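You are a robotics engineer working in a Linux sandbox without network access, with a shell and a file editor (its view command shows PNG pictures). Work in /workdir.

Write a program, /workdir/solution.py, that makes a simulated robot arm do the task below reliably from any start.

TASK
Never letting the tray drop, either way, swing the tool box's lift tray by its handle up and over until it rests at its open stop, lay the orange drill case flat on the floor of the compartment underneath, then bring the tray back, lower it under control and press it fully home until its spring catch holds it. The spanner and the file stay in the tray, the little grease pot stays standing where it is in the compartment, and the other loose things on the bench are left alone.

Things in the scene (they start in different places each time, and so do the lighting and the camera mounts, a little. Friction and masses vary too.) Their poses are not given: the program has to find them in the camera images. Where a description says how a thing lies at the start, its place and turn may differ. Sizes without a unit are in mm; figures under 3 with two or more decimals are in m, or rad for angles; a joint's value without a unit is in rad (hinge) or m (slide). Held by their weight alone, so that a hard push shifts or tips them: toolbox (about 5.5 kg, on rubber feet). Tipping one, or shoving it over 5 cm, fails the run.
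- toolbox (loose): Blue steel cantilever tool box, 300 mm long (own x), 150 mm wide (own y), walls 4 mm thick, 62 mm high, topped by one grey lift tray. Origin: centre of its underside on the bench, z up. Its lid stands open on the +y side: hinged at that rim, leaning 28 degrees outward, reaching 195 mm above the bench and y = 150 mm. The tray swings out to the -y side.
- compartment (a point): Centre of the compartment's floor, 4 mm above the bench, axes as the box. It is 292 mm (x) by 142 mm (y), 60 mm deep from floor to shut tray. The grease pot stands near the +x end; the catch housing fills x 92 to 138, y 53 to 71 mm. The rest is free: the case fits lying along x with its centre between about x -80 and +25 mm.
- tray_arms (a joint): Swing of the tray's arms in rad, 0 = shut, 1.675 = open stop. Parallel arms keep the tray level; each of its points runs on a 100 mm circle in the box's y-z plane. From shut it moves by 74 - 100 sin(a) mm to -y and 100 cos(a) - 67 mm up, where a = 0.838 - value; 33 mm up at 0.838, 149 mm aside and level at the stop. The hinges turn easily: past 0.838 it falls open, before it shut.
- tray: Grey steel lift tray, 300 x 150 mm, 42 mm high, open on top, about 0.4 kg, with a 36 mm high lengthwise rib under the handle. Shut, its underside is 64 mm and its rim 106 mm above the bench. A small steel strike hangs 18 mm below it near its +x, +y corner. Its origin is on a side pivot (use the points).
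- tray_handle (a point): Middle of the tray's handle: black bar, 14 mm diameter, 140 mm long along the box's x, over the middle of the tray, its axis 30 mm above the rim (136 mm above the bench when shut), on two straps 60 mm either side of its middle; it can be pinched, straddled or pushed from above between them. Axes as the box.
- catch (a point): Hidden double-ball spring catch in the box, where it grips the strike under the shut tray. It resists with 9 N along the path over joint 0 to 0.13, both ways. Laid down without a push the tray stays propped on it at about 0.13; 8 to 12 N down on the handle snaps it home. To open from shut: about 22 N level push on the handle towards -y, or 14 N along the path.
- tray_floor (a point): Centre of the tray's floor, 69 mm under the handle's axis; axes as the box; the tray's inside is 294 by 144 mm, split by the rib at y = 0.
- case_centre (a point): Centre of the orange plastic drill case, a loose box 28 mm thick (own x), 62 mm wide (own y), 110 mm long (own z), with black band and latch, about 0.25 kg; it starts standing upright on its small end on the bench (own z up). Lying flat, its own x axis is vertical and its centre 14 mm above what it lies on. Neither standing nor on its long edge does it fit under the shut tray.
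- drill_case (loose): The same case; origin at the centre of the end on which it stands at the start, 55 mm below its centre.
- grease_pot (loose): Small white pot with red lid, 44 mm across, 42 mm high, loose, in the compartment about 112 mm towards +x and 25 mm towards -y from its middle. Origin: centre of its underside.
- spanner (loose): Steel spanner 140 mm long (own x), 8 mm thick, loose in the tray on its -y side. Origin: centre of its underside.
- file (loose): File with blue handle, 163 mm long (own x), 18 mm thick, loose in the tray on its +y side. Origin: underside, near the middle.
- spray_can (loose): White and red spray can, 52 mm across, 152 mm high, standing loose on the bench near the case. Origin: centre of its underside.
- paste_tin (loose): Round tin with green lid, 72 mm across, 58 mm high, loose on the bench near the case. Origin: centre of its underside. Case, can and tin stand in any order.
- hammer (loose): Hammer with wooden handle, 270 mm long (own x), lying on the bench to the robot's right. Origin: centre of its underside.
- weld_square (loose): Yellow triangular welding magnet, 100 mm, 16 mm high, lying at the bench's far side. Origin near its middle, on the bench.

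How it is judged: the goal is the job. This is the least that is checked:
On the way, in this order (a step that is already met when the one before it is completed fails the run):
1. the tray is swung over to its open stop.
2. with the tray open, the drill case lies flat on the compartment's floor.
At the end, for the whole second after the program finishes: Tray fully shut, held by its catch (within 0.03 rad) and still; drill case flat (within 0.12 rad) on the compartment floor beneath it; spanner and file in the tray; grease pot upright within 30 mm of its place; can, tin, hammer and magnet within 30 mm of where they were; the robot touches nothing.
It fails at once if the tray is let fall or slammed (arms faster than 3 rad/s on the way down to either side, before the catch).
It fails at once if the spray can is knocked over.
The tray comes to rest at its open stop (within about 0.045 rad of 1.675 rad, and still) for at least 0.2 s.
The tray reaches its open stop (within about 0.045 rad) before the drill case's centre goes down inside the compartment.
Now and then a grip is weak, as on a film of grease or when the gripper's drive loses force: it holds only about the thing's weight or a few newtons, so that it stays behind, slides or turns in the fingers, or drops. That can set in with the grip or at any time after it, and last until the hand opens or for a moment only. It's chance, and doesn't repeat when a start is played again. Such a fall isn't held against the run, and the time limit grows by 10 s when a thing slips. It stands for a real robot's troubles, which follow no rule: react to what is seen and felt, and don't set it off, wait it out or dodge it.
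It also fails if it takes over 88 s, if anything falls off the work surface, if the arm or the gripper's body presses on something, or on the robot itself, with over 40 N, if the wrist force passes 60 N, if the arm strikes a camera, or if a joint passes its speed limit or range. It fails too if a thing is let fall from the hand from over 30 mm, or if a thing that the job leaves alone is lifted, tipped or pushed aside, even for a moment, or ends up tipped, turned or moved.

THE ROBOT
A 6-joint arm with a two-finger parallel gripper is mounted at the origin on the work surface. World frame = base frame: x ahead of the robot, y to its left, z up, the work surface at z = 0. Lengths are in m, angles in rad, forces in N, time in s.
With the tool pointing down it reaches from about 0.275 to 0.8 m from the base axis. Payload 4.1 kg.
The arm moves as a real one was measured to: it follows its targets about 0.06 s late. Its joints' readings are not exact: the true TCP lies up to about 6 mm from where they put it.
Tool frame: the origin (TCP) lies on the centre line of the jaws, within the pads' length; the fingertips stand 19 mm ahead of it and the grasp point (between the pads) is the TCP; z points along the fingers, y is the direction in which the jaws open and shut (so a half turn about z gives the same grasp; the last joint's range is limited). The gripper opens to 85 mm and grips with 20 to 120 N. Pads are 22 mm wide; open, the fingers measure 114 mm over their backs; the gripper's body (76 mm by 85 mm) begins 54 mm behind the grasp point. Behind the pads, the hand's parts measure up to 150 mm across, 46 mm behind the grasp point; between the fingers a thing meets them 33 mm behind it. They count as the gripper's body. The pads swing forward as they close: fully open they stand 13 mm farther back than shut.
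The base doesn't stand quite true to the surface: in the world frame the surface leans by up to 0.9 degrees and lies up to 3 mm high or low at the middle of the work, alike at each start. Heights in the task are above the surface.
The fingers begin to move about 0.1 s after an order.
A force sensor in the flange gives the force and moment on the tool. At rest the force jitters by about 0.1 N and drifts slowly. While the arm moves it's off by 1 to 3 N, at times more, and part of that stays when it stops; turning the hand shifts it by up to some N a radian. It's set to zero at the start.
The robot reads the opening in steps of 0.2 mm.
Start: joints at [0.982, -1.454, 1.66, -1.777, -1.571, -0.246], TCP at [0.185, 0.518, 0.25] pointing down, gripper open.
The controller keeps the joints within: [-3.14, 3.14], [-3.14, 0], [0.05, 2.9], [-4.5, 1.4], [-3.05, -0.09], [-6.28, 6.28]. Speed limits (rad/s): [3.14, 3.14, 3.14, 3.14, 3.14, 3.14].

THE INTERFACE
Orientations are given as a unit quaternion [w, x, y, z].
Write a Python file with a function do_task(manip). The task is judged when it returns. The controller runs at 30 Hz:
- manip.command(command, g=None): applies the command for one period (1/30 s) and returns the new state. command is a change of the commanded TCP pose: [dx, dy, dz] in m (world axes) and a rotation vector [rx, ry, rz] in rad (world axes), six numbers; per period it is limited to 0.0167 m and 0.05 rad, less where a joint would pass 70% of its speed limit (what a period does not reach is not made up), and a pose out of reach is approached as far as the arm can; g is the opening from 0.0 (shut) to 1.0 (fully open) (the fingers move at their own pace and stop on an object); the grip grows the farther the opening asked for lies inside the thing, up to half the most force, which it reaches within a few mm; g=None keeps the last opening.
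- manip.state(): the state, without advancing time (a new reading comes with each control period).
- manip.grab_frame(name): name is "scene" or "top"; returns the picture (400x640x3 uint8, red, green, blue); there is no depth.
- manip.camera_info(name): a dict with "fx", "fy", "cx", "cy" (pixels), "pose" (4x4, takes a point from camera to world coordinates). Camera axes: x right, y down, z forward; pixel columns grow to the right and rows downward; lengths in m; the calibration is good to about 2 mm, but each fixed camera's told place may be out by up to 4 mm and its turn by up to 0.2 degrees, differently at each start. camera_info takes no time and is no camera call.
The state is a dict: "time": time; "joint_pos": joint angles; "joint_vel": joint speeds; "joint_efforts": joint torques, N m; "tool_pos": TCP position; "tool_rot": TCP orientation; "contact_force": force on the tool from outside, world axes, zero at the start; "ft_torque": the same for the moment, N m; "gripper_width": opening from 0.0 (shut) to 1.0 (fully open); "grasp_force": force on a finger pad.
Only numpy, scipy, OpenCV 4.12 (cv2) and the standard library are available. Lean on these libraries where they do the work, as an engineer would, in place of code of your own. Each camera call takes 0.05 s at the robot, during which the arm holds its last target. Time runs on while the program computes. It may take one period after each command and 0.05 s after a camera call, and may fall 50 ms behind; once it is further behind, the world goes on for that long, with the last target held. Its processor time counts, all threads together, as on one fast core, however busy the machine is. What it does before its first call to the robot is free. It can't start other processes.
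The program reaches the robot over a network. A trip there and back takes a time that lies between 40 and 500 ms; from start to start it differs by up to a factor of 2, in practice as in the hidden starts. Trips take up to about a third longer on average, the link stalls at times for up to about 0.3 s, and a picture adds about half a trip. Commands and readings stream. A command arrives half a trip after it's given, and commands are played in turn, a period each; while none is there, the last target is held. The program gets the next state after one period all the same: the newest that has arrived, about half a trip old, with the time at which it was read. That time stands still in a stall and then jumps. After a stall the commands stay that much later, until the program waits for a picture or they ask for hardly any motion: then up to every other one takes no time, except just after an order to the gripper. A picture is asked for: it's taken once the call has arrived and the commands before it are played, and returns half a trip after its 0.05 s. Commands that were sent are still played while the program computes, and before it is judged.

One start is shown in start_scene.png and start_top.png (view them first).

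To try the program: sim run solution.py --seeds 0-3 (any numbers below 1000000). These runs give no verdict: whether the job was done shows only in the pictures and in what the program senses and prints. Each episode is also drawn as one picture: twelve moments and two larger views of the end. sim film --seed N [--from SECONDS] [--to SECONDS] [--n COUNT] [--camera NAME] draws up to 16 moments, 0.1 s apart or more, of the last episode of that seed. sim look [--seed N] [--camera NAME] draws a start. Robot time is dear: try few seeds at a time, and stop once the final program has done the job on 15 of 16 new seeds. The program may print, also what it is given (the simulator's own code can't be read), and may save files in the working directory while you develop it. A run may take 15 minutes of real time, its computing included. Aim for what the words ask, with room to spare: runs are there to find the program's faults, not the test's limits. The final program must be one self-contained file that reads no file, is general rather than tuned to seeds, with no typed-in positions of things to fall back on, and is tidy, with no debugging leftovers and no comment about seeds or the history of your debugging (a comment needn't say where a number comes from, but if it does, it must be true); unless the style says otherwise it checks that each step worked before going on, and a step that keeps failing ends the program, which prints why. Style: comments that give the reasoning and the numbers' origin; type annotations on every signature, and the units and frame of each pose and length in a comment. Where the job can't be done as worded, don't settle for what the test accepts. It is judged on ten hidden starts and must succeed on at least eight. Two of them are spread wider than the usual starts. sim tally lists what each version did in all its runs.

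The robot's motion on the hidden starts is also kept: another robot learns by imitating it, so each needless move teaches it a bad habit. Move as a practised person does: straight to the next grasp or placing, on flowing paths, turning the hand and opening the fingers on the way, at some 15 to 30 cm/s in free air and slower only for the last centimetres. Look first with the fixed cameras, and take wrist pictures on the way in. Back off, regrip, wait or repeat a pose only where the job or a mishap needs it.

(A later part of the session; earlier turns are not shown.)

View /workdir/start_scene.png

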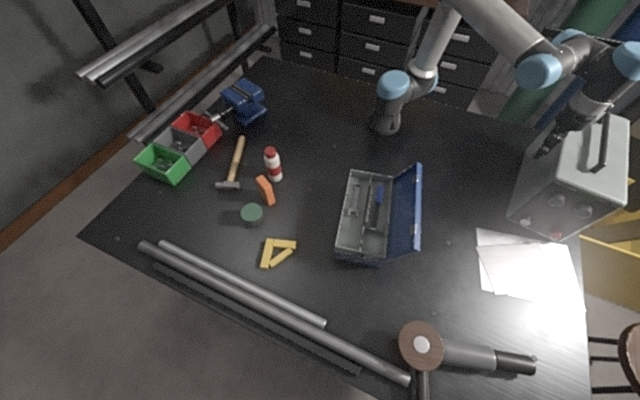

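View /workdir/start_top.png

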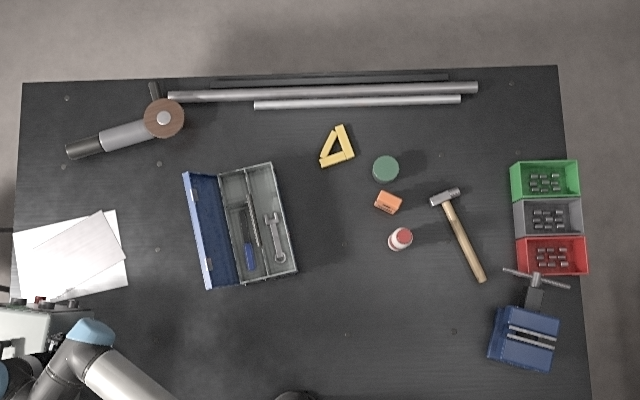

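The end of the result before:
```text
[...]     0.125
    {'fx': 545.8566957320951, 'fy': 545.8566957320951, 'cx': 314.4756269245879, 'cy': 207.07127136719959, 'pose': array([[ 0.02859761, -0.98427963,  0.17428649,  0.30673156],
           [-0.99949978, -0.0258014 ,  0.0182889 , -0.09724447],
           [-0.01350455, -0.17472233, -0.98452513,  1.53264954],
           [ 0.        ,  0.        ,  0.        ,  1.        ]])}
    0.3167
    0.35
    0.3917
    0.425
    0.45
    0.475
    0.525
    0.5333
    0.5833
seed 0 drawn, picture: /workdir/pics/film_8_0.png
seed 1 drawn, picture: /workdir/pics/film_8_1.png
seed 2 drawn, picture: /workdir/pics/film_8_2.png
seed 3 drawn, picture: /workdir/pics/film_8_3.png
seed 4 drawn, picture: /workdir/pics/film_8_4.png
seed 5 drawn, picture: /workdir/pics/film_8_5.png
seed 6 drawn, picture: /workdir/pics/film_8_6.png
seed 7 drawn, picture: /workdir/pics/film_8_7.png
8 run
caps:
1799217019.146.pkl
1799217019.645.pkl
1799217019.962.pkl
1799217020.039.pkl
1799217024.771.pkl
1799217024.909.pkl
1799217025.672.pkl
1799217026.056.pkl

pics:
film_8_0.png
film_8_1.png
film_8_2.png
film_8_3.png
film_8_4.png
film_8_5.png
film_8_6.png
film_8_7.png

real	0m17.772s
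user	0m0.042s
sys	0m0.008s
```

```bash
cd /workdir; cat > mont.py <<'E'
import pickle,glob,cv2,numpy as np
fs=sorted(glob.glob('caps/*.pkl'))
D=[pickle.load(open(f,'rb')) for f in fs]
for n in('top','scene'):
    ims=[d[n][:,:,::-1] for d in D]
    cv2.imwrite(f'm_{n}.png',np.vstack([np.hstack(ims[i:i+2]) for i in range(0,8,2)]))
d=D[0]
cv2.imwrite('z.png',np.vstack([cv2.resize(d['top'][110:320,140:500,::-1],None,fx=4,fy=4,interpolation=cv2.INTER_CUBIC),cv2.resize(d['scene'][120:300,170:458,::-1],None,fx=5,fy=5,interpolation=cv2.INTER_CUBIC)]))
E
python3 mont.py
```

View /workdir/m_top.png

View /workdir/m_scene.png

View /workdir/z.png

View /workdir/pics/film_8_0.png

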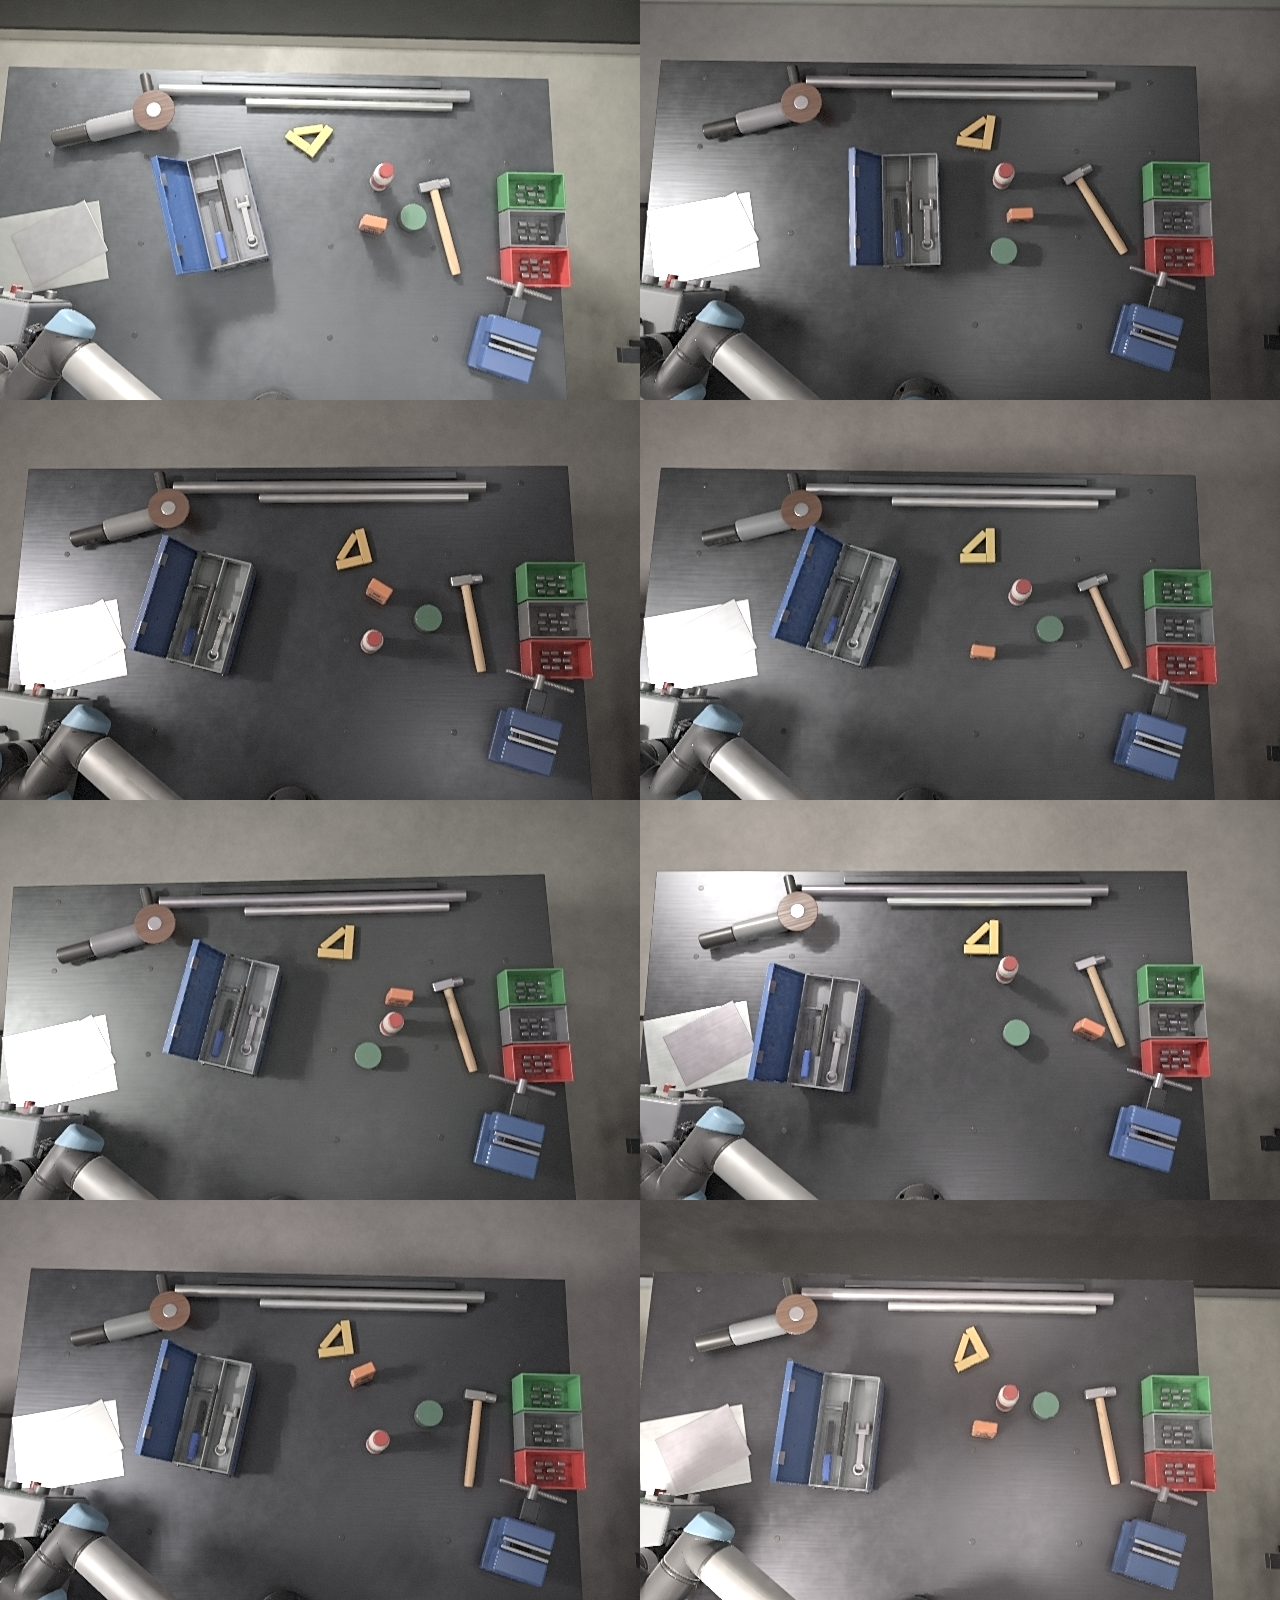

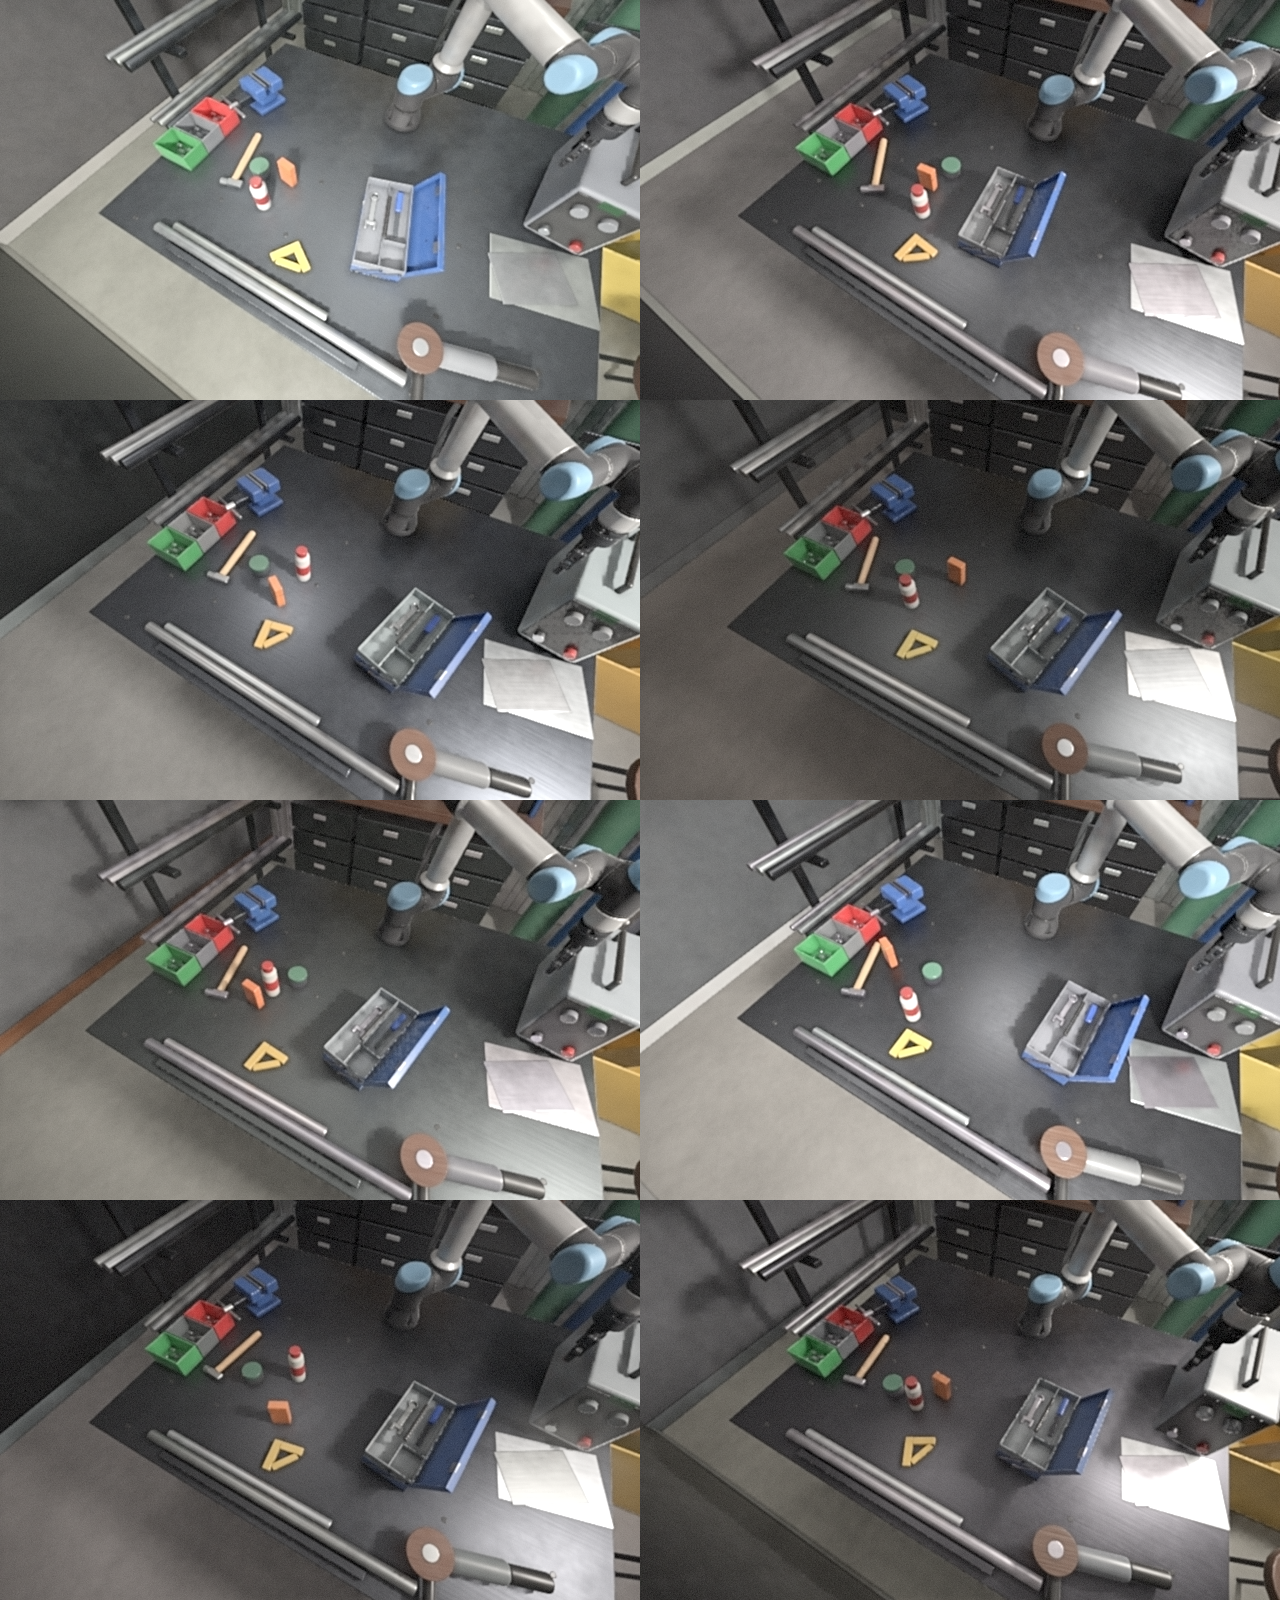

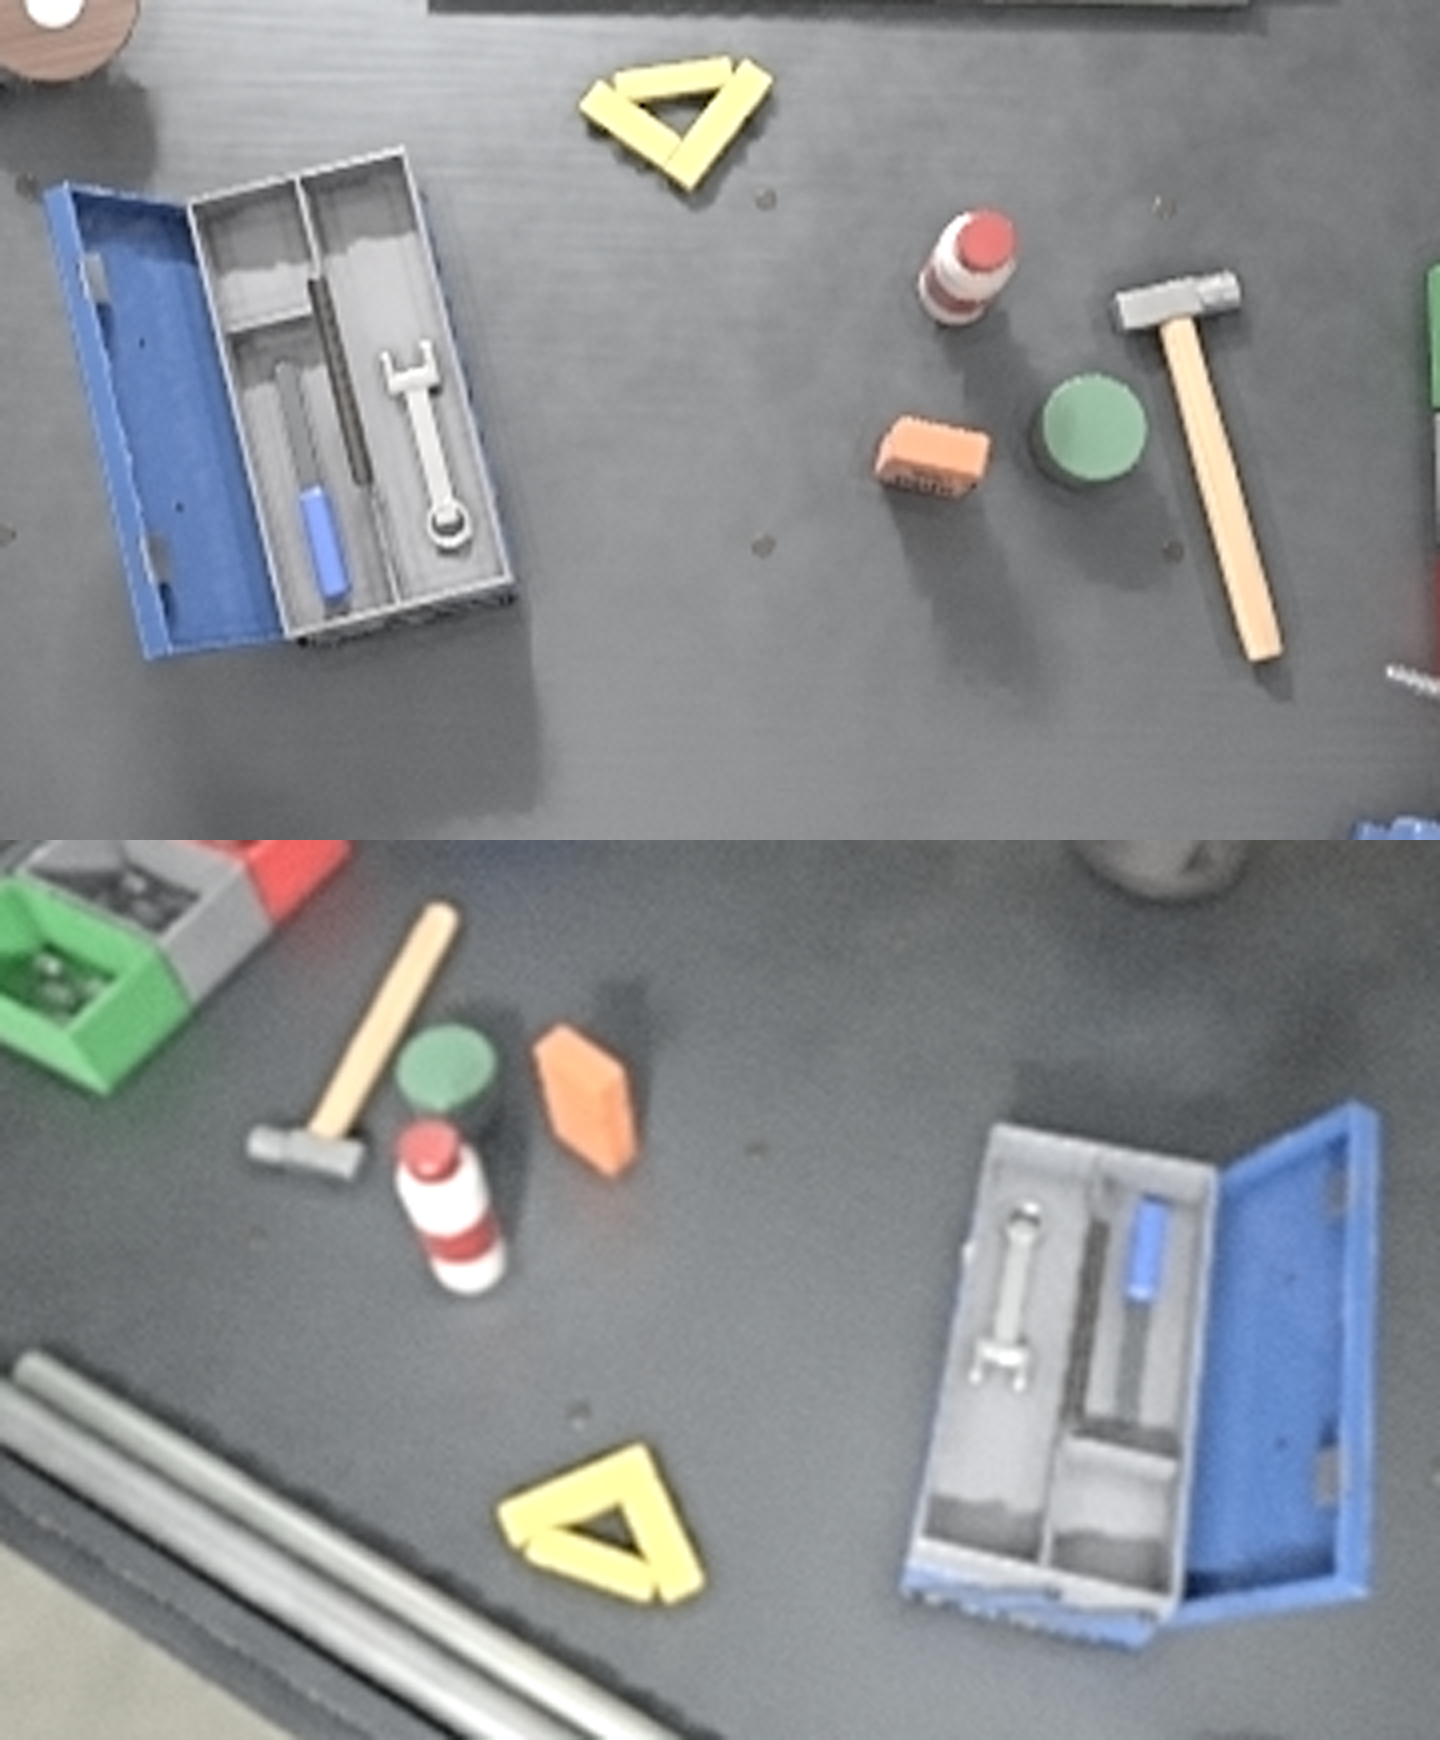

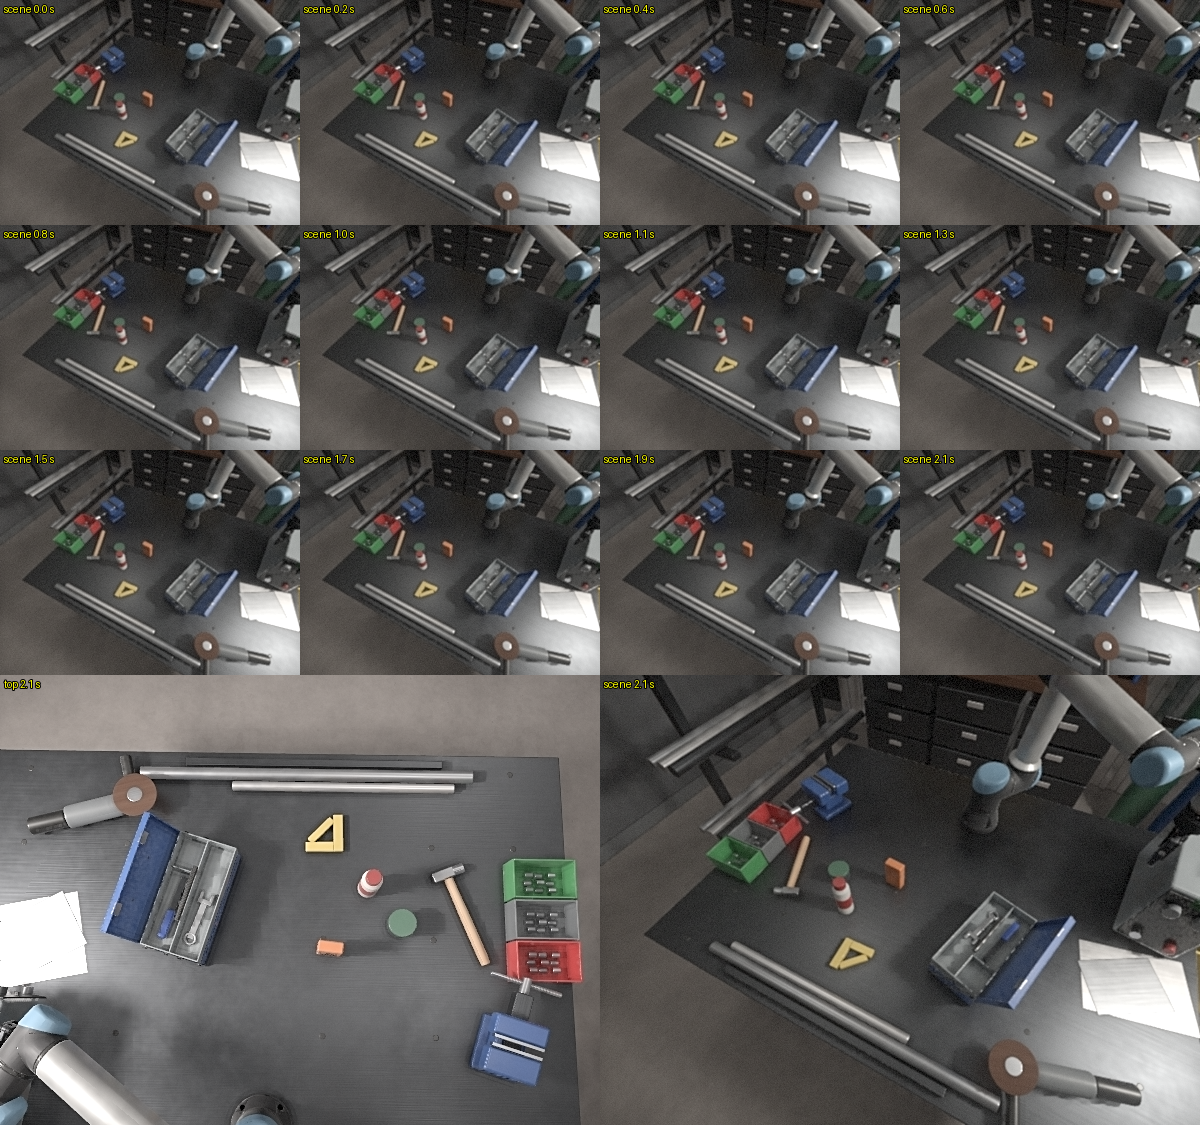

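```bash
cd /workdir; cat > k.py <<'E'
import numpy as np
from scipy.spatial.transform import Rotation as R
def fk(q,d,a):
    al=[np.pi/2,0,0,np.pi/2,-np.pi/2,0];T=np.diag([-1.,-1,1,1])
    for i in range(6):
        c,s=np.cos(q[i]),np.sin(q[i]);ca,sa=np.cos(al[i]),np.sin(al[i])
        T=T@np.array([[c,-s*ca,s*sa,a[i]*c],[s,c*ca,-c*sa,a[i]*s],[0,sa,ca,d[i]],[0,0,0,1]])
    return T
q=[ 0.981876, -1.453512,  1.660032, -1.777296, -1.5708  , -0.246156]
print(fk(q,[.1625,0,0,.1333,.0997,.0996],[0,-.425,-.3922,0,0,0]).round(4))
print(fk(q,[.163,0,0,.134,.1,.1],[0,-.425,-.392,0,0,0]).round(4))
print(R.from_quat([5.36868727e-06,  8.17340779e-01,  5.76154538e-01, -8.82297872e-06],scalar_first=True).as_matrix().round(4))
E
python3 k.py
cat > z2.py <<'E'
import pickle,glob,cv2,numpy as np
D=[pickle.load(open(f,'rb')) for f in sorted(glob.glob('caps/*.pkl'))]
rows=[]
for n,cs in(('top',[(890-640,210),(195,205),(810-640,230),(195,215)]),('scene',[(1010-640,215),(425,240),(1085-640,235),(430,240)])):
  r=[]
  for i,c in zip((1,2,5,6),cs):
    im=D[i][n][c[1]-80:c[1]+80,c[0]-80:c[0]+80,::-1]
    r.append(cv2.resize(im,None,fx=4,fy=4,interpolation=cv2.INTER_CUBIC))
  rows.append(np.vstack(r[:3]))
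cv2.imwrite('z.png',np.hstack(rows))
E
python3 z2.py
```

View /workdir/z.png

```text
[[ 0.9418 -0.3361 -0.      0.1854]
 [-0.3361 -0.9418 -0.      0.5175]
 [-0.      0.     -1.      0.4046]
 [ 0.      0.      0.      1.    ]]
[[ 0.9418 -0.3361 -0.      0.1849]
 [-0.3361 -0.9418 -0.      0.518 ]
 [-0.      0.     -1.      0.4047]
 [ 0.      0.      0.      1.    ]]
[[ 0.3361  0.9418 -0.    ]
 [ 0.9418 -0.3361 -0.    ]
 [-0.     -0.     -1.    ]]
```

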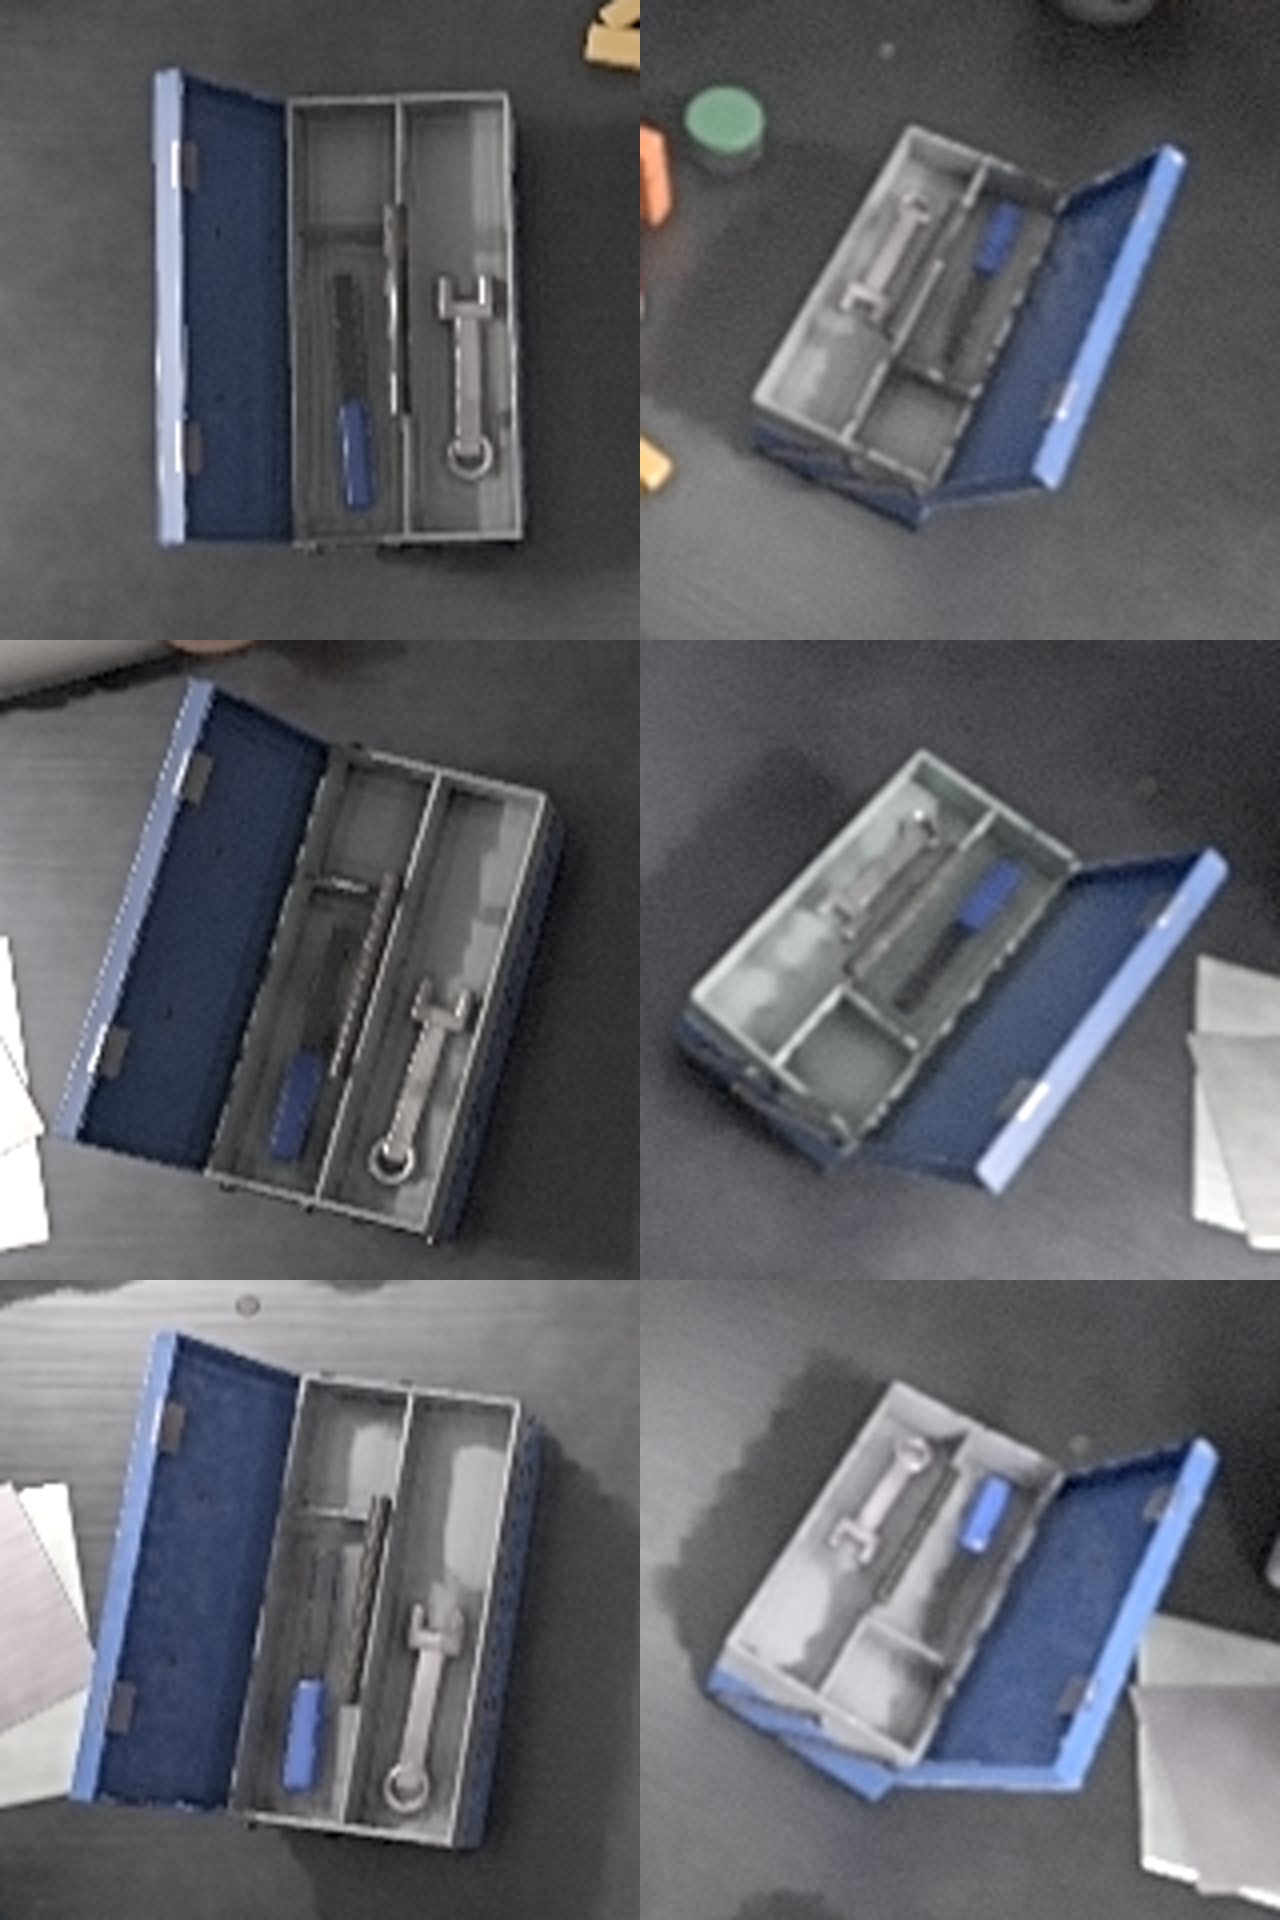

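```bash
cd /workdir; cat > p1.py <<'E'
import pickle,glob,cv2,numpy as np,time
from scipy.optimize import minimize,least_squares
from scipy.ndimage import map_coordinates
from scipy.spatial.transform import Rotation as R
D=[pickle.load(open(f,'rb')) for f in sorted(glob.glob('caps/*.pkl'))]
class V:
    def __init__(s,im,i):
        s.im=im;s.R=i['pose'][:3,:3];s.t=i['pose'][:3,3];s.f=np.array([i['fx'],i['fy']]);s.c=np.array([i['cx'],i['cy']])
        g=np.log(cv2.cvtColor(im,cv2.COLOR_RGB2GRAY).astype(np.float32)+20)
        s.ridge=np.tanh((cv2.GaussianBlur(g,(0,0),0.7)-cv2.GaussianBlur(g,(0,0),1.5))/0.15)
        s.hsv=cv2.cvtColor(cv2.GaussianBlur(im,(0,0),0.7),cv2.COLOR_RGB2HSV)
    def pr(s,p):
        q=(p-s.t)@s.R;return q[...,:2]/q[...,2:]*s.f+s.c
    def bp(s,uv,z):
        d=np.c_[(uv-s.c)/s.f,np.ones(len(uv))]@s.R.T;return s.t+d*((z-s.t[2])/d[:,2:])
    def samp(s,im,p,o=1):
        uv=s.pr(p);return map_coordinates(im,[uv[...,1],uv[...,0]],order=o,mode='nearest')
def line(a,b,n):return np.linspace(a,b,n)
X,Y,Z=.1485,.0735,.106
RIM=np.vstack([line([-X,-Y,Z],[X,-Y,Z],60),line([-X,Y,Z],[X,Y,Z],60),line([-X,-Y,Z],[-X,Y,Z],40),line([X,-Y,Z],[X,Y,Z],40),line([-X,0,.103],[-.08,0,.103],15),line([X,0,.103],[.08,0,.103],15)])
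def W(p,P,z=0):return P@R.from_euler('z',p[2]).as_matrix().T+[p[0],p[1],z]
def box(top):
    m=cv2.inRange(top.hsv,(103,80,25),(125,255,255));m=cv2.morphologyEx(m,cv2.MORPH_OPEN,np.ones((3,3)))
    best=None
    for c in cv2.findContours(m,cv2.RETR_EXTERNAL,cv2.CHAIN_APPROX_SIMPLE)[0]:
        if cv2.contourArea(c)<600:continue
        (cx,cy),(w,h),a=cv2.minAreaRect(top.bp(c[:,0].astype(float),.15)[:,:2].astype(np.float32))
        a=np.radians(a)+(np.pi/2 if h>w else 0)
        if best is None or abs(max(w,h)-.3)<best[0]:best=(abs(max(w,h)-.3),cx,cy,a,w,h)
    _,cx,cy,a,w,h=best;res=[]
    g=np.arange(-.03,.031,.0025);G=np.stack(np.meshgrid(g,g,[0]),-1).reshape(-1,1,3)
    for a0 in(a,a+np.pi):
        o=W([cx,cy,a0],np.array([0,-.115,0]))
        for da in np.arange(-.08,.081,.02):
            sc=top.samp(top.ridge,W([o[0],o[1],a0+da],RIM[::3])+G,0).mean(1);k=sc.argmax()
            res.append((sc[k],o[0]+G[k,0,0],o[1]+G[k,0,1],(a0+da+np.pi)%(2*np.pi)-np.pi))
    return np.array(max(res)[1:])
def ref(v,p,z=0):
    r=minimize(lambda p:-v.samp(v.ridge,W(p,RIM,z)).mean(),p,method='Nelder-Mead',options=dict(initial_simplex=p+np.vstack([np.zeros(3),np.diag([.003,.003,.015])]),xatol=1e-4,fatol=1e-4))
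    return r.x,-r.fun
if __name__=='__main__':
  out=[]
  for d in D:
    t=time.time();top=V(d['top'],d['top_i']);sc=V(d['scene'],d['scene_i'])
    p=box(top);p1,s1=ref(top,p);
    g=np.arange(-.02,.021,.002);G=np.stack(np.meshgrid(g,g,[0]),-1).reshape(-1,1,3)
    k=sc.samp(sc.ridge,W(p1,RIM)+G).mean(1).argmax()
    p2,s2=ref(sc,p1+G[k,0])
    print(p1.round(4),round(s1,2),((p2-p1)*1000).round(1),round(s2,2),round(time.time()-t,2))
    for v,p in((top,p1),(sc,p2)):
        c=v.pr(W(p,np.array([0,.03,.1]))).astype(int);im=cv2.resize(v.im[c[1]-80:c[1]+80,c[0]-80:c[0]+80,::-1],None,fx=3,fy=3,interpolation=cv2.INTER_CUBIC)
        for u in v.pr(W(p,np.vstack([RIM[::4],[[.07,0,.136],[-.07,0,.136],[.15,.15,.195],[-.15,.15,.195],[.15,.075,0],[.15,-.075,0],[-.15,-.075,0]]]))):cv2.circle(im,tuple(((u-c+80+.5)*3-.5).round().astype(int)),1,(0,0,255),-1)
        out.append(im)
  cv2.imwrite('z.png',np.vstack([np.hstack(out[i:i+4]) for i in range(0,16,4)]))
E
python3 p1.py
```

View /workdir/z.png

```text
[0.5573 0.1346 0.2702] 0.58 [ 7.5 -3.8  1.1] 0.4 0.11
[0.5301 0.025  0.0488] 0.74 [1.7 4.  1.4] 0.52 0.09
[ 0.5396  0.2158 -0.2481] 0.68 [-6.   0.4  1.3] 0.62 0.08
[ 0.5623  0.1873 -0.2951] 0.66 [-1.2 -0.2  4.9] 0.57 0.11
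[ 0.5644  0.1045 -0.254 ] 0.61 [-3.2  0.4  0.9] 0.52 0.11
[ 0.488   0.2525 -0.1318] 0.69 [ 0.1 -1.2  5.7] 0.51 0.11
[ 0.5388  0.2011 -0.1634] 0.66 [-0.5  2.6 -4.4] 0.62 0.09
[ 0.5039  0.1889 -0.0736] 0.62 [-1.  -0.6 -1.8] 0.55 0.09
```

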